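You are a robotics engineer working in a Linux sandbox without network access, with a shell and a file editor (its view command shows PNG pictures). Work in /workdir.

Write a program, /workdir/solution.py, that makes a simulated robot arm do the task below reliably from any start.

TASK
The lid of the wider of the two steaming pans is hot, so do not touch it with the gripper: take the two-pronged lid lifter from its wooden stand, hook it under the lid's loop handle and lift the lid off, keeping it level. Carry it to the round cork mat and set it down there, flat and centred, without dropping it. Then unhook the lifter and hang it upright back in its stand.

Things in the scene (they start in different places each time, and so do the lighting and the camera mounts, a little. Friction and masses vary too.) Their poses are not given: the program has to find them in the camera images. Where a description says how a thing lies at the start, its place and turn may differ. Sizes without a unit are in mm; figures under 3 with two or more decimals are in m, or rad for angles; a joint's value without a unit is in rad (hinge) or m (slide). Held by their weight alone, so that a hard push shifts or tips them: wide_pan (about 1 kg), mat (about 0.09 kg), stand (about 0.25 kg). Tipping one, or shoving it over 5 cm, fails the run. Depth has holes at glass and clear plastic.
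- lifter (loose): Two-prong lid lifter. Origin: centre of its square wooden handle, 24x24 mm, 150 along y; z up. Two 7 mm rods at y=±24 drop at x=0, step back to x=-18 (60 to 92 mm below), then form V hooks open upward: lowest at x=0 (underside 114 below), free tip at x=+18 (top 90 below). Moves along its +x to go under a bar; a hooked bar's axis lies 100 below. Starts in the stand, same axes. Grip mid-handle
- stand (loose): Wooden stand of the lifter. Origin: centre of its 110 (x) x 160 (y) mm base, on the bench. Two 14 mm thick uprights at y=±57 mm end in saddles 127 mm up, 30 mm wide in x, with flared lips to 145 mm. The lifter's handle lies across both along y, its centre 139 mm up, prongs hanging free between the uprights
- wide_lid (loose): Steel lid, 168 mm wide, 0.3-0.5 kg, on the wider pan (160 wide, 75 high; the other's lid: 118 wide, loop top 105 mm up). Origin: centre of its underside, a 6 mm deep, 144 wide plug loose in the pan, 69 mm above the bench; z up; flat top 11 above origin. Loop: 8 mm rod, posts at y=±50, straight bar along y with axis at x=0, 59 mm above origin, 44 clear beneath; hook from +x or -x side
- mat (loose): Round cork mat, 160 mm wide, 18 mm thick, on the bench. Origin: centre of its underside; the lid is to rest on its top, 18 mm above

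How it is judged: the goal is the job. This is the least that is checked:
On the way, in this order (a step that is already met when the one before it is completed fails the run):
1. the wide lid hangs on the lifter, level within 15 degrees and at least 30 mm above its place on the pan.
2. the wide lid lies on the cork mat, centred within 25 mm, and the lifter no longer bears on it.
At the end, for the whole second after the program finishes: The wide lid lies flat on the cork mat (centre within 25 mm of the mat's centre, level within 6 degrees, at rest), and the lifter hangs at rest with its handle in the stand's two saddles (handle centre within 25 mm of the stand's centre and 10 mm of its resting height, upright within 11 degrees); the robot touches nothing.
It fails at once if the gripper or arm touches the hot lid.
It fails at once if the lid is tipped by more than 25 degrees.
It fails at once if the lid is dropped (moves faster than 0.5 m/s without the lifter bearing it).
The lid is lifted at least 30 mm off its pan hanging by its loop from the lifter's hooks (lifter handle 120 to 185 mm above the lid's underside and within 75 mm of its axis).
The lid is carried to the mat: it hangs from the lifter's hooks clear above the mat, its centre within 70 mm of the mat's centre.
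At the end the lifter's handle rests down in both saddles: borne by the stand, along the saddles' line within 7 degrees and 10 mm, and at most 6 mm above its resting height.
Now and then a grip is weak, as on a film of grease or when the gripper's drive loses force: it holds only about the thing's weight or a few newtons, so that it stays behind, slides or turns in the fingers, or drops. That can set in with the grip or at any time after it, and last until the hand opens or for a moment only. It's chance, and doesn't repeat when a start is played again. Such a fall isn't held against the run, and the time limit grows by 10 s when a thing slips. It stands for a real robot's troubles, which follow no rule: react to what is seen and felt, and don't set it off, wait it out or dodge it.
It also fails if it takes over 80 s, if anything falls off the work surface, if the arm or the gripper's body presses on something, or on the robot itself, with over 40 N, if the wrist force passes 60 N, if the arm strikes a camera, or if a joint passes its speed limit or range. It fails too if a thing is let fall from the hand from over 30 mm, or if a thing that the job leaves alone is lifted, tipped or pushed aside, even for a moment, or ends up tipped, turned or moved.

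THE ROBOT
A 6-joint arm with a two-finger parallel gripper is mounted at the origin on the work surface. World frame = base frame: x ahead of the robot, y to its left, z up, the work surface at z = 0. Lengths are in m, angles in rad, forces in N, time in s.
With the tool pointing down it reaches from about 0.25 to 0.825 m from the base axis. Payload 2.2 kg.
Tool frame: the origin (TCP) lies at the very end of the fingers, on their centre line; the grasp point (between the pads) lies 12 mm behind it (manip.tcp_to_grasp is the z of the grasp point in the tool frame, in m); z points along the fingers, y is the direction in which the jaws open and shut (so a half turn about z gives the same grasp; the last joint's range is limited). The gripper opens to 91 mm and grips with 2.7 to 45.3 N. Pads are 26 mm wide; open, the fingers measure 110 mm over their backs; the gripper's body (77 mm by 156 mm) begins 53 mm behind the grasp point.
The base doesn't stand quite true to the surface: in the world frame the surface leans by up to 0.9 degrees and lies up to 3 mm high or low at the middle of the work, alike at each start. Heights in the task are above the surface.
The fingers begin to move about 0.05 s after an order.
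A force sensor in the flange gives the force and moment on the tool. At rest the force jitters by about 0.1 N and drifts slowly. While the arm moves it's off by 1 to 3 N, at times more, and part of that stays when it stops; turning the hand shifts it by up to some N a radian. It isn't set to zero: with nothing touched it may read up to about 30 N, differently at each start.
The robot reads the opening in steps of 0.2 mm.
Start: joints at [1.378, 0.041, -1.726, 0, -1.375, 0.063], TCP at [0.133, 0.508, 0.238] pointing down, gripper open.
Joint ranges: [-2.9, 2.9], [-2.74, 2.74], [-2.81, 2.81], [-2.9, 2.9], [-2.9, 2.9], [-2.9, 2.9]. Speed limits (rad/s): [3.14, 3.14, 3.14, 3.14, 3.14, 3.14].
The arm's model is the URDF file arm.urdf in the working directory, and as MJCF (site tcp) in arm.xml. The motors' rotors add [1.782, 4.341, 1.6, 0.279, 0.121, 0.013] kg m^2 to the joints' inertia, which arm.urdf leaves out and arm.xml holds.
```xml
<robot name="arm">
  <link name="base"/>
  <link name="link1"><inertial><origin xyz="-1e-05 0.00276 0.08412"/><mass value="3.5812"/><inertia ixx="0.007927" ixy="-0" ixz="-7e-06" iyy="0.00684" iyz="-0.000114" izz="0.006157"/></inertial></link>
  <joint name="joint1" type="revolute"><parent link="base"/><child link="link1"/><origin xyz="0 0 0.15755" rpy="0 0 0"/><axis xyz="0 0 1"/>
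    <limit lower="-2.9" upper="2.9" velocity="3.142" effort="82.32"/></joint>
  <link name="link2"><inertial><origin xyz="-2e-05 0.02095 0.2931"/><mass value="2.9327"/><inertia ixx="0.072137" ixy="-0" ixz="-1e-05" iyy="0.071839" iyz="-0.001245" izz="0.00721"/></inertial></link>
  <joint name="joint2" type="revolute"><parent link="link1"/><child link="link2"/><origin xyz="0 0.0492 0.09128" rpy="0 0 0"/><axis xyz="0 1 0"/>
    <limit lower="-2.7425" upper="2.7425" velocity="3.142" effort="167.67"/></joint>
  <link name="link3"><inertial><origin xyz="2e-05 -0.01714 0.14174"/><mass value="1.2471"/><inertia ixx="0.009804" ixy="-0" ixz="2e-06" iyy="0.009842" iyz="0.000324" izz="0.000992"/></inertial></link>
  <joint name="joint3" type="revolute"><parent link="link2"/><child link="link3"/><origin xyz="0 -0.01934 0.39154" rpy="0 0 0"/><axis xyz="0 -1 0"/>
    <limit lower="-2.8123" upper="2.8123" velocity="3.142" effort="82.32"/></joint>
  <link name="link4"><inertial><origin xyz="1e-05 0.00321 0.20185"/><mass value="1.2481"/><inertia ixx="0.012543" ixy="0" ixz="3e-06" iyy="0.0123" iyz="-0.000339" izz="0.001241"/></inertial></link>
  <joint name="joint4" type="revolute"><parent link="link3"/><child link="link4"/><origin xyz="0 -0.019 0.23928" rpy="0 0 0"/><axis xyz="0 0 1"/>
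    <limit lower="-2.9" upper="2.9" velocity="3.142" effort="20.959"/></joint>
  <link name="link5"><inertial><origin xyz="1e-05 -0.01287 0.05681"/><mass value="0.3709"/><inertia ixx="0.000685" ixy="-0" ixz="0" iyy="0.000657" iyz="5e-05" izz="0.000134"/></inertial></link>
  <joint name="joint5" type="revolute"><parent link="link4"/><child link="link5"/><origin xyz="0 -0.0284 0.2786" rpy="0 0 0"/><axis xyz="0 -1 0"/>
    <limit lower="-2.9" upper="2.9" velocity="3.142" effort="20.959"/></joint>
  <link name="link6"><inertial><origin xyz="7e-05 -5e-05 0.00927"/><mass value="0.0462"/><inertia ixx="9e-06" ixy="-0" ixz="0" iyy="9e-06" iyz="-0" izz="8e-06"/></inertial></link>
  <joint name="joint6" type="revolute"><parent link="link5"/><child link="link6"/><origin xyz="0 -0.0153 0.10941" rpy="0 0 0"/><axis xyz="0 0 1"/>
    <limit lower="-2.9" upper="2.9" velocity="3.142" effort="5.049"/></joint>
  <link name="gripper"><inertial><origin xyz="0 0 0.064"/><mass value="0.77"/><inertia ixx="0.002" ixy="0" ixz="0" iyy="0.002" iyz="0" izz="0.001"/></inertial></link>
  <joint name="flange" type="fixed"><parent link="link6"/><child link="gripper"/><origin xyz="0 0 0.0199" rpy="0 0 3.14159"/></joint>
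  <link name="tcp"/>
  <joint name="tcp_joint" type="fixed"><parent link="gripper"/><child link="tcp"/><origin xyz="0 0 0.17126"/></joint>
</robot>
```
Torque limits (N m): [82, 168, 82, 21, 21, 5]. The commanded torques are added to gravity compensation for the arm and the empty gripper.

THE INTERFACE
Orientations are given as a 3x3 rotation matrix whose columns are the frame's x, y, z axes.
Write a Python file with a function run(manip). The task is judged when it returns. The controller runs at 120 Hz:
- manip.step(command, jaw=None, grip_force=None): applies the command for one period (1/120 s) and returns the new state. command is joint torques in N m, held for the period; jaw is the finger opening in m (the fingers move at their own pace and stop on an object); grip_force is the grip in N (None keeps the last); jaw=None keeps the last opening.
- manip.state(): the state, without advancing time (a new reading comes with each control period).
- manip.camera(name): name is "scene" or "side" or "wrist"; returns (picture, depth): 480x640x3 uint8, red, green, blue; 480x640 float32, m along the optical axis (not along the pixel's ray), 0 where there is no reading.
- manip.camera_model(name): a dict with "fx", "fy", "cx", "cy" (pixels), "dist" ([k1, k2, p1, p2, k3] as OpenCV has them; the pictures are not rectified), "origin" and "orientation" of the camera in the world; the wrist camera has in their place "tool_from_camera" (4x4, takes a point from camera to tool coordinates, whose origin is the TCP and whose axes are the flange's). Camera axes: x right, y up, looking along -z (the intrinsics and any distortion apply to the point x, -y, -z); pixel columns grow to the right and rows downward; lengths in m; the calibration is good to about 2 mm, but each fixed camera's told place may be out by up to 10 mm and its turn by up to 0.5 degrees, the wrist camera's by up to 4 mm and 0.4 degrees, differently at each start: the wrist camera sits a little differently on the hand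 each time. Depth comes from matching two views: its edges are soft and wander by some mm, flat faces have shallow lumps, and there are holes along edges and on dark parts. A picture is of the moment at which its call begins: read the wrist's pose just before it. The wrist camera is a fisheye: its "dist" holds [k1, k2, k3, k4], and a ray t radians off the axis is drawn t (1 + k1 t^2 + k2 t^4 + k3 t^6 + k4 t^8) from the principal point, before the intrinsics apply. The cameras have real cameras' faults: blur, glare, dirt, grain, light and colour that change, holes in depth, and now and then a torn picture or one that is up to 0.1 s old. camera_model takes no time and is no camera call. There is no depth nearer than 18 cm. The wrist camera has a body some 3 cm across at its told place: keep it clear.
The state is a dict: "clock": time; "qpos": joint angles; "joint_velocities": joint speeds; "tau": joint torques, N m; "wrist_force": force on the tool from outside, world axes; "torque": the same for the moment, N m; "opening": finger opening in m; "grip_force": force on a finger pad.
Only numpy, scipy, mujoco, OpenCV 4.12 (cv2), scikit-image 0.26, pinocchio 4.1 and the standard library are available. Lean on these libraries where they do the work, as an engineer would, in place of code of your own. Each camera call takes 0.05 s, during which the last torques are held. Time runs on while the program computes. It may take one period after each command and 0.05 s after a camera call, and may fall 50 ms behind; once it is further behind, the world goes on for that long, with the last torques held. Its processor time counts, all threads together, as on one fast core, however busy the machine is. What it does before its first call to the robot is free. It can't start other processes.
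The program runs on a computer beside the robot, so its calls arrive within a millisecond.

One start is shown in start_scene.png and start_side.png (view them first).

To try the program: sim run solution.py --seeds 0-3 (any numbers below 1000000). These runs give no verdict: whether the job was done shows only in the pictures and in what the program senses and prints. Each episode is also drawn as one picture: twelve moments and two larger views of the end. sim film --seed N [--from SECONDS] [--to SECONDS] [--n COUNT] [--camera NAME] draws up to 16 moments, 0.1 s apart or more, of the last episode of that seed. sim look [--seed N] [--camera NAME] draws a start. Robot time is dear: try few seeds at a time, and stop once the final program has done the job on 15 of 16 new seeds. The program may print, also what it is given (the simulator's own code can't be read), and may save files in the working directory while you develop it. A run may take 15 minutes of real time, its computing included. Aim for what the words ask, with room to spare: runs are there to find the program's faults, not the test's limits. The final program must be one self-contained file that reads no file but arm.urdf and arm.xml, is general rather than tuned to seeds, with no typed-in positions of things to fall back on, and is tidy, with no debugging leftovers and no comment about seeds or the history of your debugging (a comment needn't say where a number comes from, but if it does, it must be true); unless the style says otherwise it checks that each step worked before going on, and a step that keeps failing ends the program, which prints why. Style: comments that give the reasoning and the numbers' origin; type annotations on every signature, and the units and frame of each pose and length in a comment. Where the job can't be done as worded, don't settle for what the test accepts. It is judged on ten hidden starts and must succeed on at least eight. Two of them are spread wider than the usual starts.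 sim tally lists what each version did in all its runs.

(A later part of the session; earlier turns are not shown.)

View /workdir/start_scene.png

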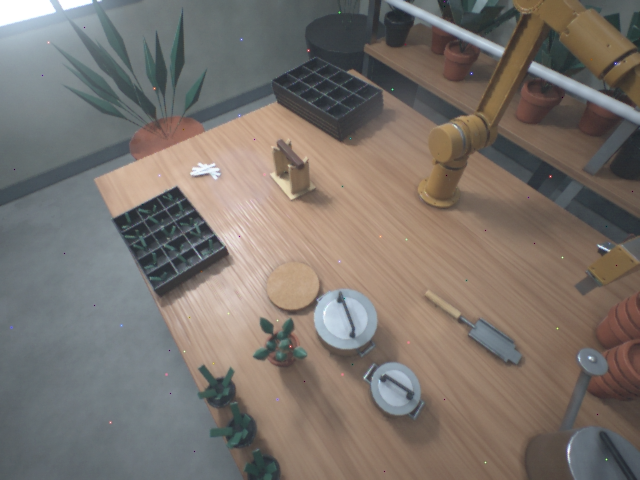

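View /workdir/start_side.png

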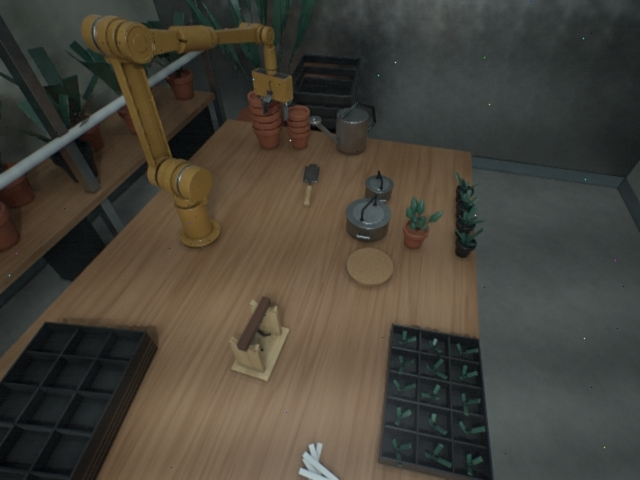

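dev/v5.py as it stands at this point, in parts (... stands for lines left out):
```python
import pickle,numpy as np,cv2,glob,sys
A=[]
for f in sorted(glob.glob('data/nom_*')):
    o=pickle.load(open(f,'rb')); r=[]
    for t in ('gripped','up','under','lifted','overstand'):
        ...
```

```bash
cd /workdir; cat > solution.py <<'EOF'
"""Move the hot lid of the wide pan to the cork mat with the lid lifter, and hang the lifter up.

The fixed cameras find the things roughly and map the obstacles; the wrist camera measures each
thing from close by; the wrist force guards every motion. The handle is watched in the fingers: a
lifter that has slipped goes back to its stand for a fresh grip, and a fallen one is picked up.

Conventions: lengths in m, angles in rad, forces in N, times in s. A pose is a 4x4 matrix that takes
points from a thing's own frame (as the task describes it) to the world frame, unless its comment
names another frame. A "height" is measured from the bench's surface, a "z" in the world frame.
"""
from __future__ import annotations

from collections.abc import Iterator
from functools import cached_property
from typing import Any

import cv2
import mujoco
import numpy as np
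from scipy.interpolate import CubicSpline
from scipy.ndimage import map_coordinates
from scipy.spatial import cKDTree
from scipy.spatial.transform import Rotation

Array = np.ndarray
DT = 1 / 120
UP = np.array([0.0, 0.0, 1.0])

# Sizes from the task's description (m, each in the thing's own frame).
HANDLE_LENGTH, HANDLE_WIDTH = 0.150, 0.024
HOOK_DROP = 0.114           # handle's centre to the hooks' underside
ROD_RADIUS = 0.0035
REST_HEIGHT = 0.139         # handle's centre above the stand's origin
LID_RADIUS, LID_TOP, BAR_Z, BAR_HALF = 0.084, 0.011, 0.059, 0.050
PAN_HEIGHT = 0.069          # lid's origin above the bench while it is on the pan
MAT_RADIUS, MAT_TOP = 0.080, 0.018

# Places of the handle's centre in the lid's frame (m).
HANG_Z = BAR_Z + 0.100      # the bar lies in the hooks
PASS_Z = LID_TOP + 0.010 + HOOK_DROP    # 24 mm hooks in a 44 mm gap leave 10 mm above and below
BESIDE_X = -0.045           # the hooks' tips stand 20 mm short of the bar

# Axis of a prong as (x, z) in the lifter's frame (m). The task gives all but the knee at 42 mm and
# the brace that joins the prongs, which were measured in wrist depth pictures.
PRONG = np.array([[0, -0.012], [0, -0.042], [-0.018, -0.060], [-0.018, -0.092], [0, -0.1105], [0.018, -0.0935]])
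PRONG_Y, BRACE_X, BRACE_Z = 0.024, -0.018, -0.064

LIFTER_WEIGHT, LID_WEIGHT = 2.2, 4.0    # N, typical readings of the wrist sensor
GRIP_FORCE = 42.0           # N, near the gripper's most
JAW_OPEN = 0.052            # m: 14 mm of play each side, and a finger still fits above the brace
LOOK_Z = 0.27               # m, TCP while looking: the whole lid is in view above the fingers
CLEARANCE = 0.025           # m kept above obstacles: more than the fixed cameras' errors
TOUCH, KNOCK = 4.0, 12.0    # N: above the sensor's wander in slow and in fast motion


class Failure(Exception):
    """A step cannot be done; the program ends."""


class Dropped(Exception):
    """The lifter has left the fingers."""


# ---------------------------------------------------------------------------------------- geometry

def frame(rotation: Array, position: Array) -> Array:
    """Pose from a 3x3 rotation and a position (m)."""
    pose = np.eye(4)
    pose[:3, :3], pose[:3, 3] = rotation, position
    return pose


def shift(x: float = 0.0, y: float = 0.0, z: float = 0.0) -> Array:
    """Translation (m): along world axes on a pose's left, along its own axes on its right."""
    return frame(np.eye(3), np.array([x, y, z]))


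def turn(axis: str, angle: float) -> Array:
    """Rotation by angle (rad) about the axis "x", "y" or "z"."""
    return frame(Rotation.from_euler(axis, angle).as_matrix(), np.zeros(3))


def from_axes(y: Array, z: Array, position: Array) -> Array:
    """Pose at position (m) whose z axis is z and whose y axis is as near to y as can be."""
    z = z / np.linalg.norm(z)
    x = np.cross(y, z)
    x /= np.linalg.norm(x)
    return frame(np.column_stack([x, np.cross(z, x), z]), position)


def apply(pose: Array, points: Array) -> Array:
    """Points (m) taken from the pose's own frame to its parent frame."""
    return points @ pose[:3, :3].T + pose[:3, 3]


def local(pose: Array, points: Array) -> Array:
    """Points (m) taken from the parent frame to the pose's own frame."""
    return (points - pose[:3, 3]) @ pose[:3, :3]


def tilt(pose: Array) -> float:
    """Angle (rad) between the pose's z axis and its parent frame's."""
    return float(np.arccos(np.clip(pose[2, 2], -1, 1)))


def apart(a: Array, b: Array) -> float:
    """Horizontal distance (m) between two poses."""
    return float(np.linalg.norm(a[:2, 3] - b[:2, 3]))


def principal_frame(points: Array) -> Array:
    """Pose at the points' mean (m): y along their longest extent, z their upward normal."""
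    centre = points.mean(axis=0)
    axes = np.linalg.eigh((points - centre).T @ (points - centre))[1]
    return from_axes(axes[:, 2], axes[:, 0] * np.copysign(1, axes[2, 0]), centre)


def rod_points() -> Array:
    """Points on the axes of the lifter's prongs and brace (m, lifter frame)."""
    side = np.vstack([np.linspace(a, b, 6, endpoint=False) for a, b in zip(PRONG[:-1], PRONG[1:])])
    prongs = [np.insert(side, 1, y, axis=1) for y in (-PRONG_Y, PRONG_Y)]
    brace = np.linspace([BRACE_X, -PRONG_Y, BRACE_Z], [BRACE_X, PRONG_Y, BRACE_Z], 14)
    return np.vstack([*prongs, brace])


RODS = rod_points()


def hand_hits(tool: Array, points: Array, margin: float) -> int:
    """How many points (m, world) come within margin (m) of the open hand at the pose tool."""
    x, y, z = local(tool, points).T
    # A finger is 10 mm thick at its tip and widens towards the body, which begins 65 mm behind it.
    back = JAW_OPEN / 2 + 0.010 - 0.25 * z
    fingers = (abs(x) < 0.013 + margin) & (abs(y) < back + margin) & (z < margin) & (z > -0.065)
    body = (abs(x) < 0.039 + margin) & (abs(y) < 0.078 + margin) & (z < -0.065 + margin) & (z > -0.3)
    camera = (abs(x - 0.06) < 0.03 + margin) & (abs(y) < 0.02 + margin) & (abs(z + 0.152) < 0.02 + margin)
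    return int(np.count_nonzero(fingers | body | camera))


# --------------------------------------------------------------------------------------------- arm

class Arm:
    """Computed-torque control along guarded minimum-jerk paths. Joint vectors are in rad."""

    # Closed-loop frequencies (rad/s): higher for the light wrist joints, where friction dominates.
    BANDWIDTH = np.array([32.0, 32.0, 38.0, 50.0, 55.0, 60.0])
    # Joint friction (N m, N m s/rad), estimated from a logged motion; joint 4 is taken as joint 5.
    # Only 85 % of the dry part is fed forward, since too much of it would make the joints chatter.
    DRY = 0.85 * np.array([3.5, 8.0, 6.8, 1.5, 1.5, 0.32])
    VISCOUS = np.array([2.7, 8.0, 3.3, 0.6, 0.6, 0.22])
    TORQUE_LIMIT = np.array([82.0, 168.0, 82.0, 21.0, 21.0, 5.0])
    SPEED = np.array([1.5, 1.2, 1.2, 1.8, 1.8, 2.3])        # rad/s, of the 3.14 allowed
    # Inside the joints' ranges; joints 3 and 5 also stop short of folding the arm onto itself.
    RANGE = np.array([2.7, 2.0, 2.68, 2.75, 2.1, 2.78])

    def __init__(self, manip: Any) -> None:
        self.manip = manip
        self.model = mujoco.MjModel.from_xml_path("arm.xml")
        self.model.opt.gravity[:] = 0       # the robot compensates its own weight
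        self.model.opt.disableflags |= mujoco.mjtDisableBit.mjDSBL_CONSTRAINT
        self.data = mujoco.MjData(self.model)
        self.q = np.array(manip.state()["qpos"])    # commanded joints
        self.integral = np.zeros(6)
        self.load = 0.0                     # N hanging from the hand

    @property
    def pose(self) -> Array:
        """Commanded pose of the tool."""
        return self.forward(self.q)

    def forward(self, q: Array) -> Array:
        """Pose of the tool at the joints q."""
        self.data.qpos[:] = q
        mujoco.mj_kinematics(self.model, self.data)
        return frame(self.data.site_xmat[0].reshape(3, 3), self.data.site_xpos[0])

    def jacobian(self) -> Array:
        """Tool Jacobian (world axes, linear rows first) at the joints last given to the model."""
        jacobian = np.zeros((6, 6))
        mujoco.mj_comPos(self.model, self.data)
        mujoco.mj_jacSite(self.model, self.data, jacobian[:3], jacobian[3:], 0)
        return jacobian

    def inverse(self, goal: Array, seed: Array) -> Array | None:
        """Joints that put the tool at the pose goal, by damped Newton steps from seed."""
        q = seed.copy()
        for _ in range(50):
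            now = self.forward(q)
            error = np.r_[goal[:3, 3] - now[:3, 3], cv2.Rodrigues(goal[:3, :3] @ now[:3, :3].T)[0].ravel()]
            if abs(error).max() < 2e-5:
                return q
            jacobian = self.jacobian()
            step = np.linalg.solve(jacobian.T @ jacobian + 1e-6 * np.eye(6), jacobian.T @ error)
            q += step * min(1.0, 0.4 / abs(step).max())
        return None

    def solve(self, goal: Array) -> Array | None:
        """The elbow-up joints within range for the tool pose goal that are quickest to reach."""
        bearing = np.arctan2(goal[1, 3], goal[0, 3])
        found = []
        for q4, q5 in ((0.0, -1.3), (0.0, 0.7), (1.5, -1.0), (-1.5, -1.0), (1.5, 1.0), (-1.5, 1.0)):
            q = self.inverse(goal, np.array([bearing, -0.1, -1.9, q4, q5, 0.0]))
            if q is not None:
                q = (q + np.pi) % (2 * np.pi) - np.pi
                if q[2] < 0 and abs(q[0] - bearing) < 1.5 and (abs(q) < self.RANGE).all():
                    found.append(q)
            if goal[2, 2] < -0.95:          # pointing down, only the first wrist posture is in range
                break
        return min(found, key=self.effort, default=None)

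    def effort(self, q: Array) -> float:
        """A measure (s) of the way from the present joints to q."""
        return float(np.linalg.norm((q - self.q) / self.SPEED))

    def straight(self, start: Array, goal: Array) -> Array | None:
        """Joint waypoints of a straight tool path from the joints start to the pose goal."""
        begin = self.forward(start)
        spin = cv2.Rodrigues(goal[:3, :3] @ begin[:3, :3].T)[0]
        path = [start]
        for s in np.linspace(0, 1, 9)[1:]:
            between = frame(cv2.Rodrigues(s * spin)[0] @ begin[:3, :3], (1 - s) * begin[:3, 3] + s * goal[:3, 3])
            q = self.inverse(between, path[-1])
            # A jump of the joints means the path crosses a singularity.
            if q is None or abs(q - path[-1]).max() > 0.4 or (abs(q) > self.RANGE + 0.05).any():
                return None
            path.append(q)
        return np.array(path)

    def servo(self, q: Array, velocity: Array, acceleration: Array) -> dict[str, Any]:
        """One control period towards q, velocity (rad/s) and acceleration (rad/s^2)."""
        state = self.manip.state()
        error, w = q - state["qpos"], self.BANDWIDTH
        self.integral += 0.15 * w ** 3 * error * DT
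        self.data.qpos[:], self.data.qvel[:] = state["qpos"], velocity
        self.data.qacc[:] = acceleration + w * w * error + 1.6 * w * (velocity - state["joint_velocities"]) + self.integral
        mujoco.mj_inverse(self.model, self.data)
        torque = self.data.qfrc_inverse + self.DRY * np.tanh(velocity / 0.01) + self.VISCOUS * velocity
        torque += self.load * self.jacobian()[2]
        self.q = q
        return self.manip.step(np.clip(torque, -self.TORQUE_LIMIT, self.TORQUE_LIMIT))

    def rest(self, duration: float = 0.12) -> None:
        """Hold still, then leave the arm to its joint friction, safe while the program computes.

        The default outlasts the 0.1 s by which a picture may be late.
        """
        for _ in range(round(duration / DT)):
            self.servo(self.q, np.zeros(6), np.zeros(6))
        self.integral[:] = 0
        self.manip.step(self.load * self.jacobian()[2])

    def set_jaw(self, opening: float) -> float:
        """Drive the fingers to opening (m) and return the opening (m) at which they stop."""
        self.manip.step(np.zeros(6), jaw=opening, grip_force=GRIP_FORCE)
        self.rest(0.1)
        for _ in range(15):
            before = self.manip.state()["opening"]
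            self.rest(0.08)
            if abs(self.manip.state()["opening"] - before) < 0.0005:
                break
        return float(self.manip.state()["opening"])

    def weigh(self) -> float:
        """Downward force (N) on the resting tool; only differences mean anything."""
        return -float(np.mean([self.servo(self.q, np.zeros(6), np.zeros(6))["wrist_force"][2] for _ in range(8)]))

    def follow(self, path: Array, speed: float, accel: float, guard: float) -> bool:
        """Follow joint waypoints, the tool within speed (m/s) and accel (m/s^2).

        Stops and returns False if the wrist force changes suddenly by more than guard (N).
        """
        spline = CubicSpline(np.linspace(0, 1, len(path)), path)
        grid = np.linspace(0, 1, 12)
        length = np.linalg.norm(np.diff([self.forward(q)[:3, 3] for q in spline(grid)], axis=0), axis=1).sum()
        swing = (abs(spline(grid, 1)) / self.SPEED).max()
        # A minimum-jerk move peaks at 1.875 times its mean speed and at 5.77 length / duration^2.
        duration = max(0.35, 1.875 * length / speed, np.sqrt(5.77 * length / accel), 1.875 * swing, np.sqrt(swing))
        usual = force = np.array(self.manip.state()["wrist_force"])
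        t, rate, dropped = 0.0, 1.0, False
        while t < 1 and rate > 0:
            rate -= DT / 0.25 * dropped     # after a drop, brake along the path within 0.25 s
            t = min(1.0, t + rate * DT / duration)
            s = t ** 3 * (10 - 15 * t + 6 * t * t)
            ds = 30 * (t * (1 - t)) ** 2 * rate / duration
            dds = 60 * t * (1 - t) * (1 - 2 * t) * (rate / duration) ** 2
            slope = spline(s, 1)
            state = self.servo(spline(s), slope * ds, slope * dds + spline(s, 2) * ds * ds)
            dropped |= self.load > 0 and state["opening"] < 0.75 * HANDLE_WIDTH
            # The sensor's offset wanders, so compare a fast and a slow (0.5 s) average.
            force = force + 0.6 * (state["wrist_force"] - force)
            usual = usual + (force - usual) * DT / 0.5
            if np.linalg.norm(force - usual) > guard and not dropped:
                self.q = np.array(state["qpos"])
                self.integral[:] = 0
                self.rest()
                return False
        self.rest()
        if dropped:
            raise Dropped
        return True

    def line(self, goal: Array, speed: float = 0.3, accel: float = 1.5, guard: float = KNOCK) -> bool:
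        """Move the tool straight to the pose goal; the rest is as in follow."""
        path = self.straight(self.q, goal)
        if path is None:
            raise Failure(f"no straight path to {goal[:3, 3].round(3)}")
        return self.follow(path, speed, accel, guard)


# ----------------------------------------------------------------------------------------- cameras

class Camera:
    """A camera's lens and mount."""

    def __init__(self, name: str, arm: Arm) -> None:
        self.name, self.arm = name, arm
        model = arm.manip.camera_model(name)
        self.matrix = np.array([[model["fx"], 0, model["cx"]], [0, model["fy"], model["cy"]], [0, 0, 1]])
        self.distortion = np.array(model["dist"], dtype=float)
        self.on_wrist = "tool_from_camera" in model
        # Pose of the camera: in the tool frame for the wrist camera, else in the world.
        self.mount = np.array(model["tool_from_camera"]) if self.on_wrist else frame(model["orientation"], model["origin"])
        pixels = np.dstack(np.meshgrid(np.arange(640.0), np.arange(480.0))).reshape(-1, 1, 2)
        undistort = cv2.fisheye.undistortPoints if self.on_wrist else cv2.undistortPoints
        x, y = undistort(pixels, self.matrix, self.distortion).reshape(480, 640, 2).transpose(2, 0, 1)
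        self.rays = np.dstack([x, -y, -np.ones_like(x)])    # camera frame, per m of depth

    def project(self, points: Array) -> Array:
        """Pixels (column, row) of points (m, camera frame) in the fisheye wrist camera."""
        plane = points[..., :2] * [1, -1] / -points[..., 2:]
        return cv2.fisheye.distortPoints(plane.reshape(-1, 1, 2), self.matrix, self.distortion).reshape(plane.shape)

    def view(self) -> View:
        """Take a picture; the arm must be at rest."""
        tool = self.arm.forward(self.arm.manip.state()["qpos"])
        picture, depth = self.arm.manip.camera(self.name)
        return View(self, tool @ self.mount if self.on_wrist else self.mount, picture, depth)


class View:
    """A picture with its depth (m), taken from the camera pose given."""

    def __init__(self, camera: Camera, pose: Array, picture: Array, depth: Array) -> None:
        self.camera, self.pose, self.picture = camera, pose, picture
        self.depth = cv2.medianBlur(depth, 3)       # fills single-pixel holes

    @cached_property
    def points(self) -> Array:
        """Each pixel's point (m, world)."""
        return apply(self.pose, self.camera.rays * self.depth[..., None])

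    @cached_property
    def solid(self) -> Array:
        """Pixels with a reading, less those that soft edges smear between near and far."""
        step = cv2.morphologyEx(self.depth, cv2.MORPH_GRADIENT, np.ones((3, 3), np.uint8))
        return (self.depth > 0) & (step < 0.03 * self.depth)

    @cached_property
    def bench(self) -> Array:
        """The bench as this view sees it: z = a x + b y + c (m, world), as (a, b, c)."""
        points = self.points[::4, ::4][self.solid[::4, ::4]]
        points = points[(abs(points[:, 2]) < 0.035) & (np.hypot(points[:, 0], points[:, 1]) < 0.9)]
        if len(points) < 200:
            raise Failure(f"the {self.camera.name} camera does not see the bench")
        basis = np.c_[points[:, :2], np.ones(len(points))]
        plane = np.array([0, 0, np.median(points[:, 2])])
        for band in (0.012, 0.007, 0.005, 0.004, 0.004):
            near = abs(points[:, 2] - basis @ plane) < band
            plane = np.linalg.lstsq(basis[near], points[near, 2], rcond=None)[0]
        return plane

    def height(self, points: Array) -> Array:
        """Height (m) of points (m, world) above the bench."""
        return points[..., 2] - points[..., :2] @ self.bench[:2] - self.bench[2]

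    def faces(self, centre: Array, radius: float) -> Iterator[tuple[Array, Array]]:
        """Flat upward faces above the bench within radius (m) of centre (m, world x and y).

        Yields each face's principal pose and its points (m, world).
        """
        grid = self.points[::2, ::2]
        usable = self.solid[::2, ::2] & (self.height(grid) > 0.006)
        usable &= np.linalg.norm(grid[..., :2] - centre, axis=2) < radius
        points, kernel = grid[usable], np.ones((5, 5), np.uint8)
        seeds = cv2.erode(usable.astype(np.uint8), kernel, borderValue=0) > 0
        for row, column in np.argwhere(seeds[::4, ::4]) * 4:
            if not seeds[row, column]:
                continue
            members = grid[row - 2:row + 3, column - 2:column + 3].reshape(-1, 3)
            face = principal_frame(members)
            if face[2, 2] < 0.5 or local(face, members)[:, 2].std() > 0.001:
                continue
            # Grow in stages, as a small patch gives only a rough normal.
            for reach in (0.02, 0.06, 0.2, 0.2):
                offset = local(face, points)
                flat = np.zeros(usable.shape, np.uint8)
                flat[usable] = (abs(offset[:, 2]) < 0.0022) & (np.hypot(offset[:, 0], offset[:, 1]) < reach)
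                labels = cv2.connectedComponents(cv2.dilate(flat, kernel[:3, :3]))[1]
                region = (labels == labels[row, column]) & (flat > 0)
                members = grid[region]
                if len(members) < 20:
                    break
                face = principal_frame(members)
            else:
                seeds &= ~region
                yield face, members


# -------------------------------------------------------------------------------------- perception

class Survey:
    """Height maps of the bench from the fixed cameras: rough places and obstacles."""

    CELL = 0.005    # m
    XS, YS = np.arange(-0.1, 0.95, CELL), np.arange(-0.85, 0.85, CELL)      # m, world

    def __init__(self, views: list[View], tool: Array) -> None:
        self.x, self.y = np.meshgrid(self.XS, self.YS, indexing="ij")
        self.maps = [self.height_map(view, tool) for view in views]
        top = np.max(self.maps, axis=0)
        # Tops of everything that stands on the bench (m; world x, y and height).
        self.obstacles = np.dstack([self.x, self.y, top])[top > 0.03]

    def height_map(self, view: View, tool: Array) -> Array:
        """Greatest height (m) in each cell, -1 where unseen; the robot at tool is left out."""
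        points = view.points[view.depth > 0]
        height = view.height(points)
        cells = np.rint((points[:, :2] - [self.XS[0], self.YS[0]]) / self.CELL).astype(int)
        keep = (cells >= 0).all(axis=1) & (cells < self.x.shape).all(axis=1) & (height < 0.3)
        keep &= np.linalg.norm(points - tool[:3, 3], axis=1) > 0.12
        keep &= np.hypot(points[:, 0], points[:, 1]) > 0.15
        top = np.full(self.x.shape, -1.0)
        np.maximum.at(top, tuple(cells[keep].T), height[keep])
        return top

    def find(self, name: str, height: float, band: float, shapes: list[tuple[Array, Array]]) -> Array:
        """Place (m, world x and y) in reach where an outline is best filled at height +- band (m).

        Each shape is a pair of masks: the outline, and a border that should be at another height.
        """
        def share(cells: Array, seen: Array, mask: Array) -> Array:
            """Share of the seen cells under the mask that are set; an unseen half counts against."""
            kernel = np.float32(mask / mask.sum())
            return cv2.filter2D(cells, -1, kernel) / np.maximum(cv2.filter2D(seen, -1, kernel), 0.5)

        layers = [(np.float32(abs(top - height) < band), np.float32(top > -1)) for top in self.maps]
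        score = np.max([np.mean([share(*layer, inner) - share(*layer, border) for layer in layers], axis=0)
                        for inner, border in shapes], axis=0)
        score[abs(np.hypot(self.x, self.y) - 0.535) > 0.315] = 0    # keeps 0.22 to 0.85 m from the base
        best = np.unravel_index(score.argmax(), score.shape)
        if score[best] < 0.35:
            raise Failure(f"the fixed cameras do not show the {name}")
        return np.array([self.x[best], self.y[best]])

    def places(self) -> tuple[Array, Array, Array]:
        """Rough places (m, world x and y) of the mat, the wide lid and the lifter's handle."""
        x, y = np.meshgrid(*[np.arange(-22, 23) * self.CELL] * 2, indexing="ij")
        r = np.hypot(x, y)
        mat, lid = ([(r < size - 0.003, abs(r - size - 0.016) < 0.01)] for size in (MAT_RADIUS, LID_RADIUS))
        bars = []
        for angle in np.radians(np.arange(0, 180, 10)):
            u, v = abs(x * np.cos(angle) + y * np.sin(angle)), abs(y * np.cos(angle) - x * np.sin(angle))
            bars.append(((u < HANDLE_LENGTH / 2) & (v < HANDLE_WIDTH / 2),
                         (u < 0.1) & (v < 0.05) & ((u > 0.085) | (v > 0.022))))
        return (self.find("mat", MAT_TOP, 0.007, mat),
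                self.find("wide lid", PAN_HEIGHT + LID_TOP, 0.009, lid),
                self.find("lifter", REST_HEIGHT + 0.009, 0.012, bars))


def discs(view: View, centre: Array, reach: float, radius: float) -> Iterator[Array]:
    """Poses of flat round tops of that radius (m) within reach (m) of centre (m, world x and y)."""
    cell, half = 0.002, 110     # m; cells from the middle of the raster to its edge
    r = np.hypot(*np.meshgrid(*[np.arange(-50, 51) * cell] * 2))
    template = np.float32(np.clip((radius - r) / cell, -1, 1) * (r < radius + 0.012))
    for face, members in view.faces(centre, reach):
        if np.ptp(local(face, members)[:, 1]) < radius:
            continue
        # All points in the face's plane count, as something lying across may cut the top in two.
        offset = local(face, view.points[view.solid])
        offset = offset[(abs(offset[:, 2]) < 0.003) & (abs(offset[:, :2]).max(axis=1) < half * cell)]
        raster = np.zeros((2 * half + 1, 2 * half + 1), np.float32)
        raster[tuple(np.rint(offset[:, :2] / cell).astype(int).T + half)] = 1
        score = cv2.filter2D(raster, -1, template, borderType=cv2.BORDER_CONSTANT) / template.clip(0).sum()
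        if score.max() > 0.58:      # the small pan's lid would fill 0.49
            x, y = (np.argwhere(score > score.max() - 0.004).mean(axis=0) - half) * cell
            yield face @ shift(x, y)


def fit_mat(view: View, centre: Array) -> Array | None:
    """Pose of the top of the mat near centre (m, world x and y)."""
    for top in discs(view, centre, 0.13, MAT_RADIUS):
        if abs(view.height(top[:3, 3]) - MAT_TOP) < 0.004:
            return shift(*top[:3, 3])
    return None


def fit_lid(view: View, centre: Array, reach: float) -> Array | None:
    """Pose of the wide lid within reach (m) of centre (m, world x and y): a disc under a bar."""
    for top in discs(view, centre, reach, LID_RADIUS):
        points = local(top, view.points[view.solid])
        points = points[(abs(points[:, 2] - (BAR_Z + 0.003 - LID_TOP)) < 0.006)
                        & (np.hypot(points[:, 0], points[:, 1]) < BAR_HALF + 0.008), :2]
        angles = np.radians(np.arange(0, 180, 2))
        on_line = abs(points @ [-np.sin(angles), np.cos(angles)]) < 0.006
        bar = points[on_line[:, on_line.sum(axis=0).argmax()]]
        if len(bar) >= 40:
            spread, axes = np.linalg.eigh(np.cov(bar.T))
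            if np.sqrt(spread[1]) > 0.015:      # the whole bar gives 0.03 m
                return from_axes(top[:3, :2] @ axes[:, 1], top[:3, 2], top[:3, 3]) @ shift(z=-LID_TOP)
    return None


def prong_support(view: View, lifter: Array) -> float:
    """Share of the rods that the depth confirms at that pose, less the share it sees through."""
    points = local(view.pose, apply(lifter, RODS))
    columns, rows = np.rint(view.camera.project(points)).astype(int).T
    depth = view.depth[rows.clip(0, 479), columns.clip(0, 639)]
    beyond = depth - (-points[:, 2] - ROD_RADIUS)
    return float(np.mean(abs(beyond) < 0.005) - np.mean(beyond > 0.012))


def fit_lifter(view: View, centre: Array, reach: float) -> Array | None:
    """Pose of the lifter, however it lies, within reach (m) of centre (m, world x and y)."""
    best, most = None, 0.03
    for face, members in view.faces(centre, reach):
        low, high = np.percentile(local(face, members)[:, :2], [1, 99], axis=0)
        width, length = high - low
        # Rounded edges and the percentiles make the face measure some mm under its true size.
        if abs(length - (HANDLE_LENGTH - 0.006)) > 0.009 or abs(width - (HANDLE_WIDTH - 0.003)) > 0.007:
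            continue
        handle = face @ shift(*(low + high) / 2, -HANDLE_WIDTH / 2)
        # The square handle looks alike eight ways round: the prongs tell which it is. They also
        # trim the roll, which the narrow face gives only to a few degrees.
        for flip in (0, np.pi):
            for roll in (0, 90, -90, 180):
                for trim in (0, -2, 2, -4, 4):
                    pose = handle @ turn("z", flip) @ turn("y", np.radians(roll + trim))
                    support = prong_support(view, pose) - 0.01 * abs(trim)
                    if support > most:
                        best, most = pose, support
    return best


def fit_stand(view: View, guess: Array) -> Array | None:
    """Pose of the stand near the pose guess, from the rectangle that its four lips span."""
    points = view.points[view.solid]
    x, y, _ = local(guess, points).T
    lips = points[(abs(view.height(points) - 0.141) < 0.004) & (abs(x) < 0.065) & (abs(y) < 0.095)]
    if len(lips) < 100:
        return None
    stand = guess
    for _ in range(3):
        offset = local(stand, lips)
        groups = [offset[(np.hypot(offset[:, 0] - x, offset[:, 1] - y) < 0.03) & (abs(offset[:, 0]) > 0.017), :2]
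                  for x in (-0.032, 0.032) for y in (-0.057, 0.057)]
        if min(map(len, groups)) < 15:
            return None
        corners = np.array([np.median(group, axis=0) for group in groups])
        along = corners[1] - corners[0] + corners[3] - corners[2]
        stand = stand @ shift(*corners.mean(axis=0)) @ turn("z", np.arctan2(-along[0], along[1]))
    return shift(z=-view.height(stand[:3, 3])) @ stand


def fit_held_handle(view: View, guess: Array, first: bool) -> Array:
    """Pose (tool frame, x along the handle) of the gripped handle, near the pose guess.

    It is too near for depth, so its outline is matched to the picture's edges: the width along it
    gives its distance and pitch, the end its place lengthwise. The jaws fix all else; only the first
    fit of a grip searches sideways, to take up what is left of the camera mount's error.
    """
    image = cv2.GaussianBlur(np.log(view.picture.astype(np.float32) + 12), (0, 0), 1.0)
    camera, half = view.camera, HANDLE_WIDTH / 2

    def contrast(points: Array, across: tuple[int, int]) -> Array:
        """Mean edge strength along the last axis of points (m, tool frame), strong edges capped."""
        edges = np.tanh(np.linalg.norm(cv2.Sobel(image, cv2.CV_32F, *across), axis=2) / 1.5)
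        pixels = camera.project(local(camera.mount, points))
        return map_coordinates(edges, [pixels[..., 1], pixels[..., 0]], order=1).mean(axis=-1)

    # Only the stretch 30 to 68 mm ahead of the TCP is clear of the fingers. Its middle is what is
    # measured best, so the search is over the top face's z there, and over its slope.
    xs, middle = np.linspace(0.030, 0.068, 20), 0.049
    sides = guess[1, 3] + (np.arange(-0.004, 0.0041, 0.00025) if first else np.zeros(1))
    drops = np.arange(-0.007, 0.007, 0.0005) if first else np.arange(-0.016, 0.036, 0.0005)
    slopes = np.zeros(1) if first else np.radians(np.arange(-24, 25, 1.5))
    y, z, slope = (axis.reshape(-1, 1) for axis in np.meshgrid(sides, guess[2, 3] - half + drops, slopes))
    outline = np.array([np.stack(np.broadcast_arrays(xs, y + edge, z + (xs - middle) * np.tan(slope)), axis=-1)
                        for edge in (-half, half)])
    left, right = contrast(outline, (1, 0))
    best = np.argmax(np.sqrt(left * right) * (1 - 0.5 * abs(slope[:, 0])))     # in doubt, unturned
    top = shift(middle, y[best, 0], z[best, 0]) @ turn("y", -slope[best, 0])
    reach = 0.008 if first else 0.025
    ends = guess[0, 3] + HANDLE_LENGTH / 2 - middle + np.arange(-reach, reach, 0.0003)
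    tips = np.stack(np.broadcast_arrays(ends[:, None], np.linspace(-0.008, 0.008, 12), 0.0), axis=-1)
    # Other edges cross the handle's line beyond its end, but none before it: take the first strong one.
    strength = contrast(apply(top, tips), (0, 1))
    end = ends[np.argmax(strength > 0.6 * strength.max())]
    return top @ shift(end - HANDLE_LENGTH / 2, 0, half)


def lid_under(view: View, lifter: Array) -> Array | None:
    """Pose of the lid's top on the axis of the held lifter, from the part seen beside the handle."""
    points = view.points[view.solid]
    x, y, z = local(lifter, points).T
    points = points[(np.hypot(x, y) < LID_RADIUS - 0.014) & (z < -HOOK_DROP) & (z > -0.2)]
    if len(points) < 300:
        return None
    top = principal_frame(points)
    top = principal_frame(points[abs(local(top, points)[:, 2]) <= 2 * local(top, points)[:, 2].std()])
    return top @ shift(*local(top, apply(lifter, (LID_TOP - HANG_Z) * UP))[:2])


# --------------------------------------------------------------------------------------------- job

class Job:
    """The steps of the task, and what is known of the scene."""

    mat: Array          # pose of the mat's top
    lid: Array          # pose of the lid
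    stand: Array        # pose of the stand
    lifter: Array       # pose of the lifter when it was last seen or let go
    grip: Array         # pose of the held lifter in the tool frame
    first_fit: Array    # the handle as seen when it was gripped (tool frame) ...
    first_grip: Array   # ... and the grip at that moment (tool frame)
    scenery: View       # the last close view of the lifter

    def __init__(self, manip: Any) -> None:
        self.arm = Arm(manip)
        self.arm.rest(DT)
        self.wrist = Camera("wrist", self.arm)
        self.survey = Survey([Camera(name, self.arm).view() for name in ("scene", "side")], self.arm.pose)
        self.obstacles = self.survey.obstacles      # m; world x, y and height
        self.loop = np.empty((0, 3))                # the same for the lid's loop, while the lid lies still
        self.lid_disturbed = False

    def say(self, text: str) -> None:
        print(f"{self.arm.manip.state()['clock']:5.1f} s  {text}")

    # Moving about.

    def travel(self, goal: Array, below: float = 0.0, radius: float = 0.11, accel: float = 2.5) -> None:
        """Take the tool up, across and down to the pose goal, no higher than the obstacles demand.

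        What it carries reaches below (m) under the TCP and, with a margin, radius (m) around it.
        """
        arm, start, floor = self.arm, self.arm.pose, 0.0
        tops = np.vstack([self.obstacles, self.loop])
        tree = cKDTree(tops[:, :2])
        for _ in range(8):
            rise, fall = (max(0.0, floor - pose[2, 3]) for pose in (start, goal))
            up, over = arm.straight(arm.q, shift(z=rise) @ start), arm.solve(shift(z=fall) @ goal)
            if up is None or over is None:
                break
            way = np.array([arm.forward(q)[:3, 3] for q in np.linspace(up[-1], over, 25)])
            need = [tops[near, 2].max(initial=0.03) for near in tree.query_ball_point(way[:, :2], radius)]
            lack = np.max(need - way[:, 2]) + below + CLEARANCE
            if lack > 0.002:
                floor = min(way[0, 2], way[-1, 2]) + lack
                continue
            if not ((rise == 0 or arm.follow(up, 0.3, max(accel, 1.2), KNOCK))
                    and arm.follow(np.array([arm.q, over]), 0.9, accel, KNOCK)
                    and (fall == 0 or arm.line(goal, accel=max(accel, 1.2)))):
                raise Failure(f"bumped into something on the way to {goal[:3, 3].round(3)}")
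            return
        raise Failure(f"no clear way to {goal[:3, 3].round(3)}")

    def nearest(self, goals: list[Array]) -> int:
        """Index of the tool pose that is quickest to reach."""
        efforts = [np.inf if q is None else self.arm.effort(q) for q in map(self.arm.solve, goals)]
        if min(efforts) == np.inf:
            raise Failure(f"{goals[0][:3, 3].round(3)} is out of reach")
        return int(np.argmin(efforts))

    def tool_for(self, lifter: Array) -> Array:
        """Tool pose that puts the held lifter at the pose lifter."""
        return lifter @ np.linalg.inv(self.grip)

    def look(self, place: Array, twist: float = 0.0, z: float = LOOK_Z) -> View:
        """View of place (m, world x and y) from TCP z (m), the hand turned twist (rad) from radial."""
        heading = turn("z", np.arctan2(place[1], place[0]) + twist)
        # With the TCP 55 mm short of it, a thing appears in the middle of the part above the fingers.
        goal = shift(*place, z) @ heading @ shift(x=-0.055) @ turn("x", np.pi)
        reach = np.linalg.norm(goal[:2, 3])
        goal[:2, 3] *= np.clip(reach, 0.26, 0.80) / reach
        self.travel(goal)
        return self.wrist.view()

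    # Measuring.

    def locate_mat(self, place: Array) -> Array:
        """Pose of the mat's top near place (m, world x and y)."""
        for twist in (0.0, -1.2, 1.2):
            mat = fit_mat(self.look(place, twist), place)
            if mat is not None:
                return mat
        raise Failure("the wrist camera does not find the mat")

    def locate_lid(self, place: Array) -> Array:
        """Pose of the lid near place (m, world x and y); later tries look from higher and aside."""
        for aside, z in ((0.0, LOOK_Z), (0.08, 0.34), (-0.08, 0.34)):
            lid = fit_lid(self.look(place + [aside, 0], z=z), place, 0.25)
            if lid is not None:
                return lid
        raise Failure("the wrist camera does not find the wide lid")

    def locate_lifter(self, place: Array, twist: float = 0.0) -> Array:
        """Pose of the lifter near place (m, world x and y), searching around if it has fallen."""
        tries = [(0, 0, twist, LOOK_Z), (0, 0, twist - np.copysign(1.5, twist), 0.34),
                 (-0.13, 0, 0, 0.34), (0.13, 0, 0, 0.34), (0, 0.15, 0, 0.34), (0, -0.15, 0, 0.34)]
        for dx, dy, angle, z in tries:
            self.scenery = self.look(place + [dx, dy], angle, z)
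            lifter = fit_lifter(self.scenery, place, 0.14)
            if lifter is None:
                lifter = fit_lifter(self.scenery, place, 0.35)
            if lifter is None:
                continue
            if np.linalg.norm(lifter[:2, 3] - place - [dx, dy]) < 0.05:
                return lifter
            # Seen from aside: measure again from straight above.
            view = self.look(lifter[:2, 3])
            closer = fit_lifter(view, lifter[:2, 3], 0.14)
            if closer is None:
                return lifter
            self.scenery = view
            return closer
        raise Failure("the wrist camera does not find the lifter")

    def measure_scene(self) -> None:
        """Measure the mat, the lid, the lifter and the stand, and correct the wrist camera's mount."""
        mat_place, lid_place, lifter_place = self.survey.places()
        mat = self.locate_mat(mat_place)
        mat_hand = self.arm.pose[:3, :3]
        lid = self.locate_lid(lid_place)
        lid_hand = self.arm.pose[:3, :3]
        # An error of the camera's mount turns with the hand, so opposite views of the lifter show it.
        one = self.locate_lifter(lifter_place, -np.pi / 2)
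        one_hand = self.arm.pose[:3, :3]
        two = self.locate_lifter(one[:2, 3], np.pi / 2)
        two_hand = self.arm.pose[:3, :3]
        error = np.zeros(3)     # m, tool frame
        error[:2] = np.linalg.lstsq((one_hand - two_hand)[:2, :2], (one - two)[:2, 3], rcond=None)[0]
        if np.linalg.norm(error) > 0.012 or one[:3, 0] @ two[:3, 0] < 0.9 or tilt(two) > 0.15:
            raise Failure("two views of the lifter in its stand disagree")
        self.wrist.mount = shift(*-error) @ self.wrist.mount
        self.mat = shift(*-mat_hand @ error) @ mat
        self.lifter = shift(*-two_hand @ error) @ two
        self.stand = from_axes(one[:3, 1] + two[:3, 1], UP, self.lifter[:3, 3]) @ shift(z=-REST_HEIGHT)
        # The lid moves, so it leaves the map of obstacles; its pan stays.
        on_pan = np.linalg.norm(self.obstacles[:, :2] - lid_place, axis=1) < LID_RADIUS - 0.005
        self.obstacles[on_pan, 2] = PAN_HEIGHT + LID_TOP
        self.note_lid(shift(*-lid_hand @ error) @ lid)
        self.say(f"mat at {self.mat[:3, 3].round(3)}, lid at {self.lid[:3, 3].round(3)}, "
                 f"stand at {self.stand[:3, 3].round(3)}")

    def note_lid(self, lid: Array) -> None:
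        """Record that the lid lies at that pose."""
        self.lid = lid
        self.loop = apply(lid, np.linspace([0, -BAR_HALF, BAR_Z + 0.004], [0, BAR_HALF, BAR_Z + 0.004], 5))

    def lid_on_mat(self) -> bool:
        """Whether the lid lies on the mat, within half of what the task allows."""
        return (apart(self.lid, self.mat) < 0.0125 and tilt(self.lid) < np.radians(3)
                and abs(self.lid[2, 3] - self.mat[2, 3]) < 0.005)

    def lifter_in_stand(self) -> bool:
        """Whether the lifter rests in both saddles, well within what the task allows."""
        seat = np.linalg.inv(self.stand @ shift(z=REST_HEIGHT)) @ self.lifter
        return bool((abs(seat[:3, 3]) < [0.007, 0.012, 0.003]).all() and tilt(seat) < np.radians(7)
                    and np.hypot(seat[0, 1], seat[2, 1]) < np.sin(np.radians(4)))

    def grip_is_sound(self) -> bool:
        """Update the grip from the wrist picture; False if it has shifted or lost its force."""
        state = self.arm.manip.state()
        for _ in range(2):      # a shift must show in a second picture too: one may be torn
            if self.arm.manip.state()["opening"] < 0.75 * HANDLE_WIDTH:
                raise Dropped
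            fit = fit_held_handle(self.wrist.view(), self.first_fit, False)
            change = fit @ np.linalg.inv(self.first_fit)
            # Judged where the handle is seen; the limits are about twice the fit's scatter.
            along, _, down = (fit - self.first_fit)[:3] @ [0.049, 0, 0, 1]
            if abs(down) < 0.003 and abs(along) < 0.004 and tilt(change) < np.radians(6):
                self.grip = self.first_grip
                if state["grip_force"] > GRIP_FORCE / 2:
                    return True
                self.say(f"the grip has fallen to {state['grip_force']:.1f} N")
                return False
        self.grip = change @ self.first_grip
        self.say(f"the handle has slipped {1000 * down:.0f} mm down and {1000 * along:.0f} mm along, "
                 f"and turned {np.degrees(tilt(change)):.0f} degrees")
        return False

    def lid_is_at(self, z: float, lid_load: float) -> bool:
        """Whether the lid is level with the handle z (m) above its origin.

        Where depth is missing, lid_load (N, the part of the wrist force due to the lid) decides.
        """
        lifter = self.arm.pose @ self.grip
        top = lid_under(self.wrist.view(), lifter)
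        if top is None:
            return (lid_load > LID_WEIGHT / 2) == (z == HANG_Z)
        return abs(-local(lifter, top[:3, 3])[2] + LID_TOP - z) < 0.006 and tilt(top) < np.radians(10)

    # Handling the lifter.

    def plan_grasp(self) -> Array:
        """Tool pose that takes the handle's middle by its uppermost face, as deep as there is room."""
        lifter = self.lifter
        if self.lifter_in_stand():          # it lies flat in the saddles, whatever its roll measured
            lifter = from_axes(lifter[:3, 1], UP, lifter[:3, 3])
        face = max((lifter @ turn("y", roll) for roll in (0, np.pi / 2, -np.pi / 2)), key=lambda pose: pose[2, 2])
        options = [face @ turn("z", angle) @ turn("x", np.pi) for angle in (np.pi / 2, -np.pi / 2)]
        points = self.scenery.points[self.scenery.solid][::3]
        own = (abs(local(lifter, points)) < [0.019, 0.082, 0.019]).all(axis=1)
        own |= cKDTree(apply(lifter, RODS)).query(points, distance_upper_bound=0.01)[0] < 0.01
        points = points[~own]
        tips = np.array([[x, y, 0] for x in (-0.013, 0.013) for y in (-0.036, 0.036)])      # m, tool frame
        # A deep grip leaves a slipping handle the longest way to go before it is lost.
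        for depth in np.arange(0.020, -0.003, -0.002):
            grasps = [pose @ shift(z=depth) for pose in options]
            grasps = [pose for pose in grasps if self.scenery.height(apply(pose, tips)).min() > 0.004
                      and hand_hits(pose, points, 0.003) < 6 and self.arm.solve(pose) is not None]
            if grasps:
                return grasps[self.nearest(grasps)]
        raise Failure("the lifter lies where the hand cannot take it safely")

    def take_lifter(self) -> bool:
        """Grip the lifter where it was last seen. False, with the hand open and clear, if that fails."""
        arm, grasp = self.arm, self.plan_grasp()
        arm.manip.step(np.zeros(6), jaw=JAW_OPEN)
        before = grasp @ shift(z=-0.045)
        self.travel(before)
        arm.line(grasp @ shift(z=-0.006), speed=0.08, guard=TOUCH)
        if np.linalg.norm((arm.pose - grasp)[:3, 3]) < 0.008:
            arm.line(grasp, speed=0.02, guard=TOUCH)
            if abs(arm.set_jaw(0.0) - HANDLE_WIDTH) < 0.003:
                # The jaws have squared and centred the handle: that leaves its place along the pads.
                seen = np.linalg.inv(grasp) @ self.lifter
                self.grip = frame(np.rint(seen[:3, :3]), local(arm.pose, self.lifter[:3, 3]) * [1, 0, 1])
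                self.first_grip = self.grip
                self.first_fit = fit_held_handle(self.wrist.view(), shift(*self.grip[:3, 3]), True)
                arm.load = LIFTER_WEIGHT
                return True
        self.say("missed the handle")
        self.let_go()
        return False

    def let_go(self) -> None:
        """Open the hand and draw it back along the fingers."""
        self.arm.load = 0.0
        self.arm.set_jaw(JAW_OPEN)
        self.arm.line(self.arm.pose @ shift(z=-0.045), speed=0.15)

    def free_lifter(self) -> bool:
        """Raise the gripped lifter off what it rests on; False if the grip proves unsound."""
        held = self.arm.pose @ self.grip
        rods = local(self.lid, apply(held, RODS))
        if ((abs(rods[:, 0]) < 0.012) & (abs(rods[:, 1]) < BAR_HALF + 0.01) & (rods[:, 2] < BAR_Z)).any():
            # It fell with its hooks in the lid's loop, and must leave the way it came.
            self.lid_disturbed = True
            if tilt(held) < np.pi / 4:
                lid = max((self.lid, self.lid @ turn("z", np.pi)), key=lambda pose: pose[:3, 0] @ held[:3, 0])
                self.unhook(lid @ shift(y=local(lid, held[:3, 3])[1]))
            else:
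                away = held[:2, 2] / np.linalg.norm(held[:2, 2])
                self.arm.line(shift(z=0.004) @ self.arm.pose, speed=0.04)
                self.arm.line(shift(*0.06 * away) @ self.arm.pose, speed=0.08)
        # 12 mm shows a handle that stays behind, while the fingers still surround it.
        self.arm.line(shift(z=0.012) @ self.arm.pose, speed=0.06)
        return self.grip_is_sound()

    def seat(self, seat: Array) -> None:
        """From just above the pose seat, lower the lifter until the stand bears it, and let go."""
        # The contact is stiff, some 50 N/mm: at 12 mm/s a period adds only 5 N.
        self.arm.line(shift(z=0.006) @ self.tool_for(seat), speed=0.04, guard=TOUCH)
        if (self.arm.pose @ self.grip)[2, 3] < seat[2, 3] + 0.007:
            self.arm.line(shift(z=-0.004) @ self.tool_for(seat), speed=0.012, guard=TOUCH)
        self.lifter = self.arm.pose @ self.grip
        if self.lifter[2, 3] > seat[2, 3] + 0.022:      # higher than the lips would hold it
            raise Failure("the lifter does not go down into its stand")
        self.let_go()

    def hang_lifter(self) -> None:
        """Hang the upright lifter in the stand, facing as it did at first if the wrist allows."""
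        seats = [self.stand @ turn("z", angle) @ shift(z=REST_HEIGHT) for angle in (0, np.pi)]
        seat = next((pose for pose in seats if self.arm.solve(self.tool_for(pose)) is not None), seats[0])
        held = self.arm.pose @ self.grip
        if apart(held, seat) < 0.012 and abs(held[:3, 1] @ seat[:3, 1]) > 0.98:
            seat = max(seats, key=lambda pose: pose[:3, 0] @ held[:3, 0])       # it never left
        else:
            # Stopping 30 mm short allows for as much of a slip as the fingers can keep.
            self.travel(shift(z=0.030) @ self.tool_for(seat), self.hook_reach(), 0.08, 1.5)
            self.grip_is_sound()
        self.seat(seat)

    def right_lifter(self) -> None:
        """Bring a lifter that was picked up lying on its side into the stand.

        Upright, it would need a level hand low over the bench. So it is set into the flared saddles
        leaning a little; its weight hangs below the handle and rights it as the fingers open.
        """
        arm = self.arm
        others = self.obstacles[np.linalg.norm(self.obstacles[:, :2] - self.stand[:2, 3], axis=1) > 0.1]
        for lean in np.radians([20, 30, 40]):
            # On its edge the square handle's centre stands higher.
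            rest = shift(z=REST_HEIGHT + HANDLE_WIDTH / 2 * (np.cos(lean) + np.sin(lean) - 1))
            for angle in (0, np.pi):
                seat = self.stand @ turn("z", angle) @ rest @ turn("y", lean * np.sign(self.grip[2, 0]))
                tool = self.tool_for(seat)
                back = tool @ shift(z=-0.045)
                over = arm.solve(shift(z=0.17) @ tool)
                path = None if over is None else arm.straight(over, tool)
                for goal in (back, shift(z=0.08) @ back):
                    path = None if path is None else arm.straight(path[-1], goal)
                if path is not None and hand_hits(tool, others, 0.02) + hand_hits(back, others, 0.02) == 0:
                    self.travel(shift(z=0.17) @ tool, HOOK_DROP + 0.01, 0.14, 1.5)
                    arm.line(shift(z=0.020) @ tool, speed=0.2)
                    self.seat(seat)
                    arm.line(shift(z=0.08) @ arm.pose)
                    return
        raise Failure("no way to bring the fallen lifter into its stand")

    def hook_reach(self) -> float:
        """How far (m) the hooks hang below the TCP."""
        return float(self.grip[2, 3] + HOOK_DROP)

    # Handling the lid.

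    def unhook(self, lid: Array) -> None:
        """Take the hooks out of the loop of the lid, whose pose has its x axis the way they entered."""
        for x in (0.0, BESIDE_X):
            self.arm.line(self.tool_for(lid @ shift(x, 0, PASS_Z)), speed=0.07, guard=2 * TOUCH)
            self.arm.load = LIFTER_WEIGHT
        if local(lid, (self.arm.pose @ self.grip)[:3, 3])[0] > BESIDE_X + 0.012:
            raise Failure("the hooks do not come out of the lid's loop")

    def hook_lid(self) -> Array | None:
        """Hook the lid and raise it 10 mm. Returns its resting pose, x the way the hooks entered.

        Returns None, the hooks free and the lid lying, if the grip or the hooking proves unsound.
        """
        arm = self.arm
        sides = [self.lid, self.lid @ turn("z", np.pi)]
        lid = sides[self.nearest([self.tool_for(pose @ shift(z=PASS_Z)) for pose in sides])]
        beside = lid @ shift(BESIDE_X, 0, PASS_Z)
        self.travel(shift(z=0.025) @ self.tool_for(beside), self.hook_reach(), 0.08, 1.5)
        if not self.grip_is_sound():
            return None
        self.lid_disturbed = True
        if not arm.line(self.tool_for(beside), speed=0.06, guard=TOUCH):
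            self.say("the hooks met something beside the loop")
            return None
        empty = arm.weigh()
        if not arm.line(self.tool_for(lid @ shift(z=PASS_Z)), speed=0.09, guard=TOUCH):
            self.say("the hooks met something on their way into the loop")
            arm.line(self.tool_for(beside), speed=0.07)
            return None
        # The lid's weight is the test of the grip, made where a slip costs nothing.
        arm.line(self.tool_for(lid @ shift(z=HANG_Z + 0.010)), speed=0.06)
        arm.load = LIFTER_WEIGHT + LID_WEIGHT
        lid_load = arm.weigh() - empty
        if self.grip_is_sound() and self.lid_is_at(HANG_Z, lid_load):
            self.say(f"the lid hangs on the hooks ({lid_load:.1f} N)")
            return lid
        self.say("the lid does not hang securely")
        self.unhook(lid)
        return None

    def place_on_mat(self, lid: Array) -> Array:
        """Pose on the mat for the lid now at the pose lid, turned so the hand clears what is near."""
        swing = np.arctan2(self.mat[1, 3], self.mat[0, 3]) - np.arctan2(lid[1, 3], lid[0, 3])
        options = []
        for angle in np.radians([0, 30, -30, 60, -60, 90, -90, 135, -135]):
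            place = from_axes((turn("z", swing + angle) @ lid)[:3, 1], UP, self.mat[:3, 3])
            tools = [self.tool_for(place @ shift(x, 0, PASS_Z)) for x in (0, BESIDE_X)]
            if all(self.arm.solve(tool) is not None for tool in tools):
                options.append((sum(hand_hits(tool, self.obstacles, CLEARANCE) for tool in tools), place))
                if options[-1][0] == 0:
                    break
        if not options:
            raise Failure("the mat is out of reach")
        return min(options, key=lambda option: option[0])[1]

    def move_lid(self) -> None:
        """Hook the lid, carry it to the mat and unhook it; the hooks are free on return."""
        arm, place = self.arm, self.place_on_mat
        lid = self.hook_lid()
        if lid is None:
            return
        place = self.place_on_mat(lid)
        self.loop = np.empty((0, 3))
        try:
            arm.line(self.tool_for(from_axes(lid[:3, 1], UP, lid[:3, 3]) @ shift(z=HANG_Z + 0.050)), accel=1.0)
            # The lid swings on its bar: 0.7 m/s^2 tips it by 4 degrees.
            self.travel(self.tool_for(place @ shift(z=HANG_Z + 0.020)), self.grip[2, 3] + HANG_Z, LID_RADIUS + 0.03, 0.7)
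            self.grip_is_sound()
        except Dropped:
            self.note_lid(arm.pose @ self.grip @ shift(z=-HANG_Z))
            raise
        self.note_lid(place)
        loaded = arm.weigh()
        # The lid lands in mid-move at under 50 mm/s; the hooks go on down and leave its bar.
        arm.line(self.tool_for(place @ shift(z=PASS_Z)), speed=0.05, guard=2 * TOUCH)
        arm.load = LIFTER_WEIGHT
        lid_load = LID_WEIGHT + arm.weigh() - loaded
        if self.lid_is_at(PASS_Z, lid_load):
            self.say("the lid lies on the mat")
        else:
            self.say("the lid does not lie as expected: it will be measured again")
            self.grip_is_sound()
        self.unhook(place)

    # The whole job.

    def attempt(self) -> None:
        """Take the lifter, move the lid if that is still to do, and put the lifter in the stand."""
        if not self.take_lifter():
            return
        sound = self.free_lifter()
        if abs(self.first_grip[2, 2]) < 0.5:
            self.right_lifter()
            return
        if sound and not self.lid_on_mat():
            self.move_lid()
        self.hang_lifter()

    def inspect(self) -> None:
        """Measure the lifter and its stand again, and the lid and the mat if they may have moved."""
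        if self.lid_disturbed:
            self.note_lid(self.locate_lid(self.lid[:2, 3]))
            if not self.lid_on_mat() and apart(self.lid, self.mat) < 0.25:
                mat = fit_mat(self.look(self.mat[:2, 3]), self.mat[:2, 3])
                self.mat = self.mat if mat is None else mat
            self.lid_disturbed = False
        self.lifter = self.locate_lifter(self.lifter[:2, 3])
        stand = fit_stand(self.scenery, self.stand)
        self.stand = self.stand if stand is None else stand

    def perform(self) -> None:
        """Repeat until the cameras show the job done. Opening the hand renews a weak grip."""
        self.measure_scene()
        for _ in range(6):
            try:
                self.attempt()
            except Dropped:
                self.say("the lifter has slipped out of the fingers")
                self.lifter = self.arm.pose @ self.grip
                self.lid_disturbed |= apart(self.lifter, self.lid) < 0.22
                self.let_go()
            self.inspect()
            if self.lid_on_mat() and self.lifter_in_stand():
                self.say(f"done: lid {1000 * apart(self.lid, self.mat):.1f} mm from the mat's centre and "
                         f"{np.degrees(tilt(self.lid)):.1f} degrees from level, handle "
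                         f"{(1000 * local(self.stand @ shift(z=REST_HEIGHT), self.lifter[:3, 3])).round(1)} mm from its seat")
                return
        raise Failure("the job is not done after six attempts")


def run(manip: Any) -> None:
    """Do the task, or print why it cannot be done."""
    cv2.setNumThreads(1)
    try:
        Job(manip).perform()
    except Failure as failure:
        print(f"stopped: {failure}")
EOF
sed -i 's/arm, place = self.arm, self.place_on_mat/arm = self.arm/' solution.py
cat > dev/off.py <<'EOF'
import pickle,glob,sys,time,types
sys.path.insert(0,'/workdir')
from solution import *
np.set_printoptions(precision=1,suppress=True,linewidth=200)
def load(f):
    o=pickle.load(open(f,'rb')); arm=types.SimpleNamespace(manip=types.SimpleNamespace(camera_model=lambda n:o['models'][n]))
    cams={n:Camera(n,arm) for n in o['models']}
    return o,[View(cams[n],T,im,de) for n,tool,T,im,de in o['shots']]
def d(T): return 'None' if T is None else f'{T[:3,3]*1e3} yaw {np.degrees(np.arctan2(T[1,0],T[0,0])):.1f} tilt {np.degrees(tilt(T)):.1f}'
if __name__=='__main__':
  for f in sorted(glob.glob('data/cap1_*')):
    o,V=load(f); t=time.process_time(); s=Survey(V[:2],o['shots'][0][1]); m,l,h=s.places(); print(f,m*1e3,l*1e3,h*1e3,round(time.process_time()-t,2), s.obstacles[(s.obstacles[:,0]>.3)&(abs(s.obstacles[:,1])<.4),2].max())
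    for i in range(2,14,2):
        t=time.process_time(); r=fit_mat(V[i],m) if i<4 else fit_lid(V[i],l,.25) if i<8 else fit_lifter(V[i],h,.14)
        print(i,d(r),round(time.process_time()-t,2),end=' ')
        if i>=8 and r is not None: print([round(prong_support(V[i],r@turn('z',a)),2) for a in (0,np.pi)],d(fit_stand(V[i],shift(.008,-.006)@from_axes(r[:3,1],UP,r[:3,3])@turn('z',.1))),end='')
        print()
  for f in sorted(glob.glob('data/nom_*')):
    o,V=load(f); i0=o['tags'].index('gripped'); ref=fit_held_handle(V[i0],shift(z=-.02),True); print(f,d(ref))
    for i in range(i0,len(V)-1):
        if o['shots'][i][0]!='wrist': continue
        t=time.process_time(); fit=fit_held_handle(V[i],ref,False); L=o['shots'][i][1]@shift(z=-.02)@turn('x',np.pi); top=lid_under(V[i],L)
        print(o['tags'][i],(fit-ref)[:3]@[49,0,0,1000],round(np.degrees(tilt(fit)),1),round(time.process_time()-t,2),'' if top is None else (round(-local(L,top[:3,3])[2]*1e3+11,1),round(np.degrees(tilt(top)),1)))
EOF
OMP_NUM_THREADS=1 python3 dev/off.py
```

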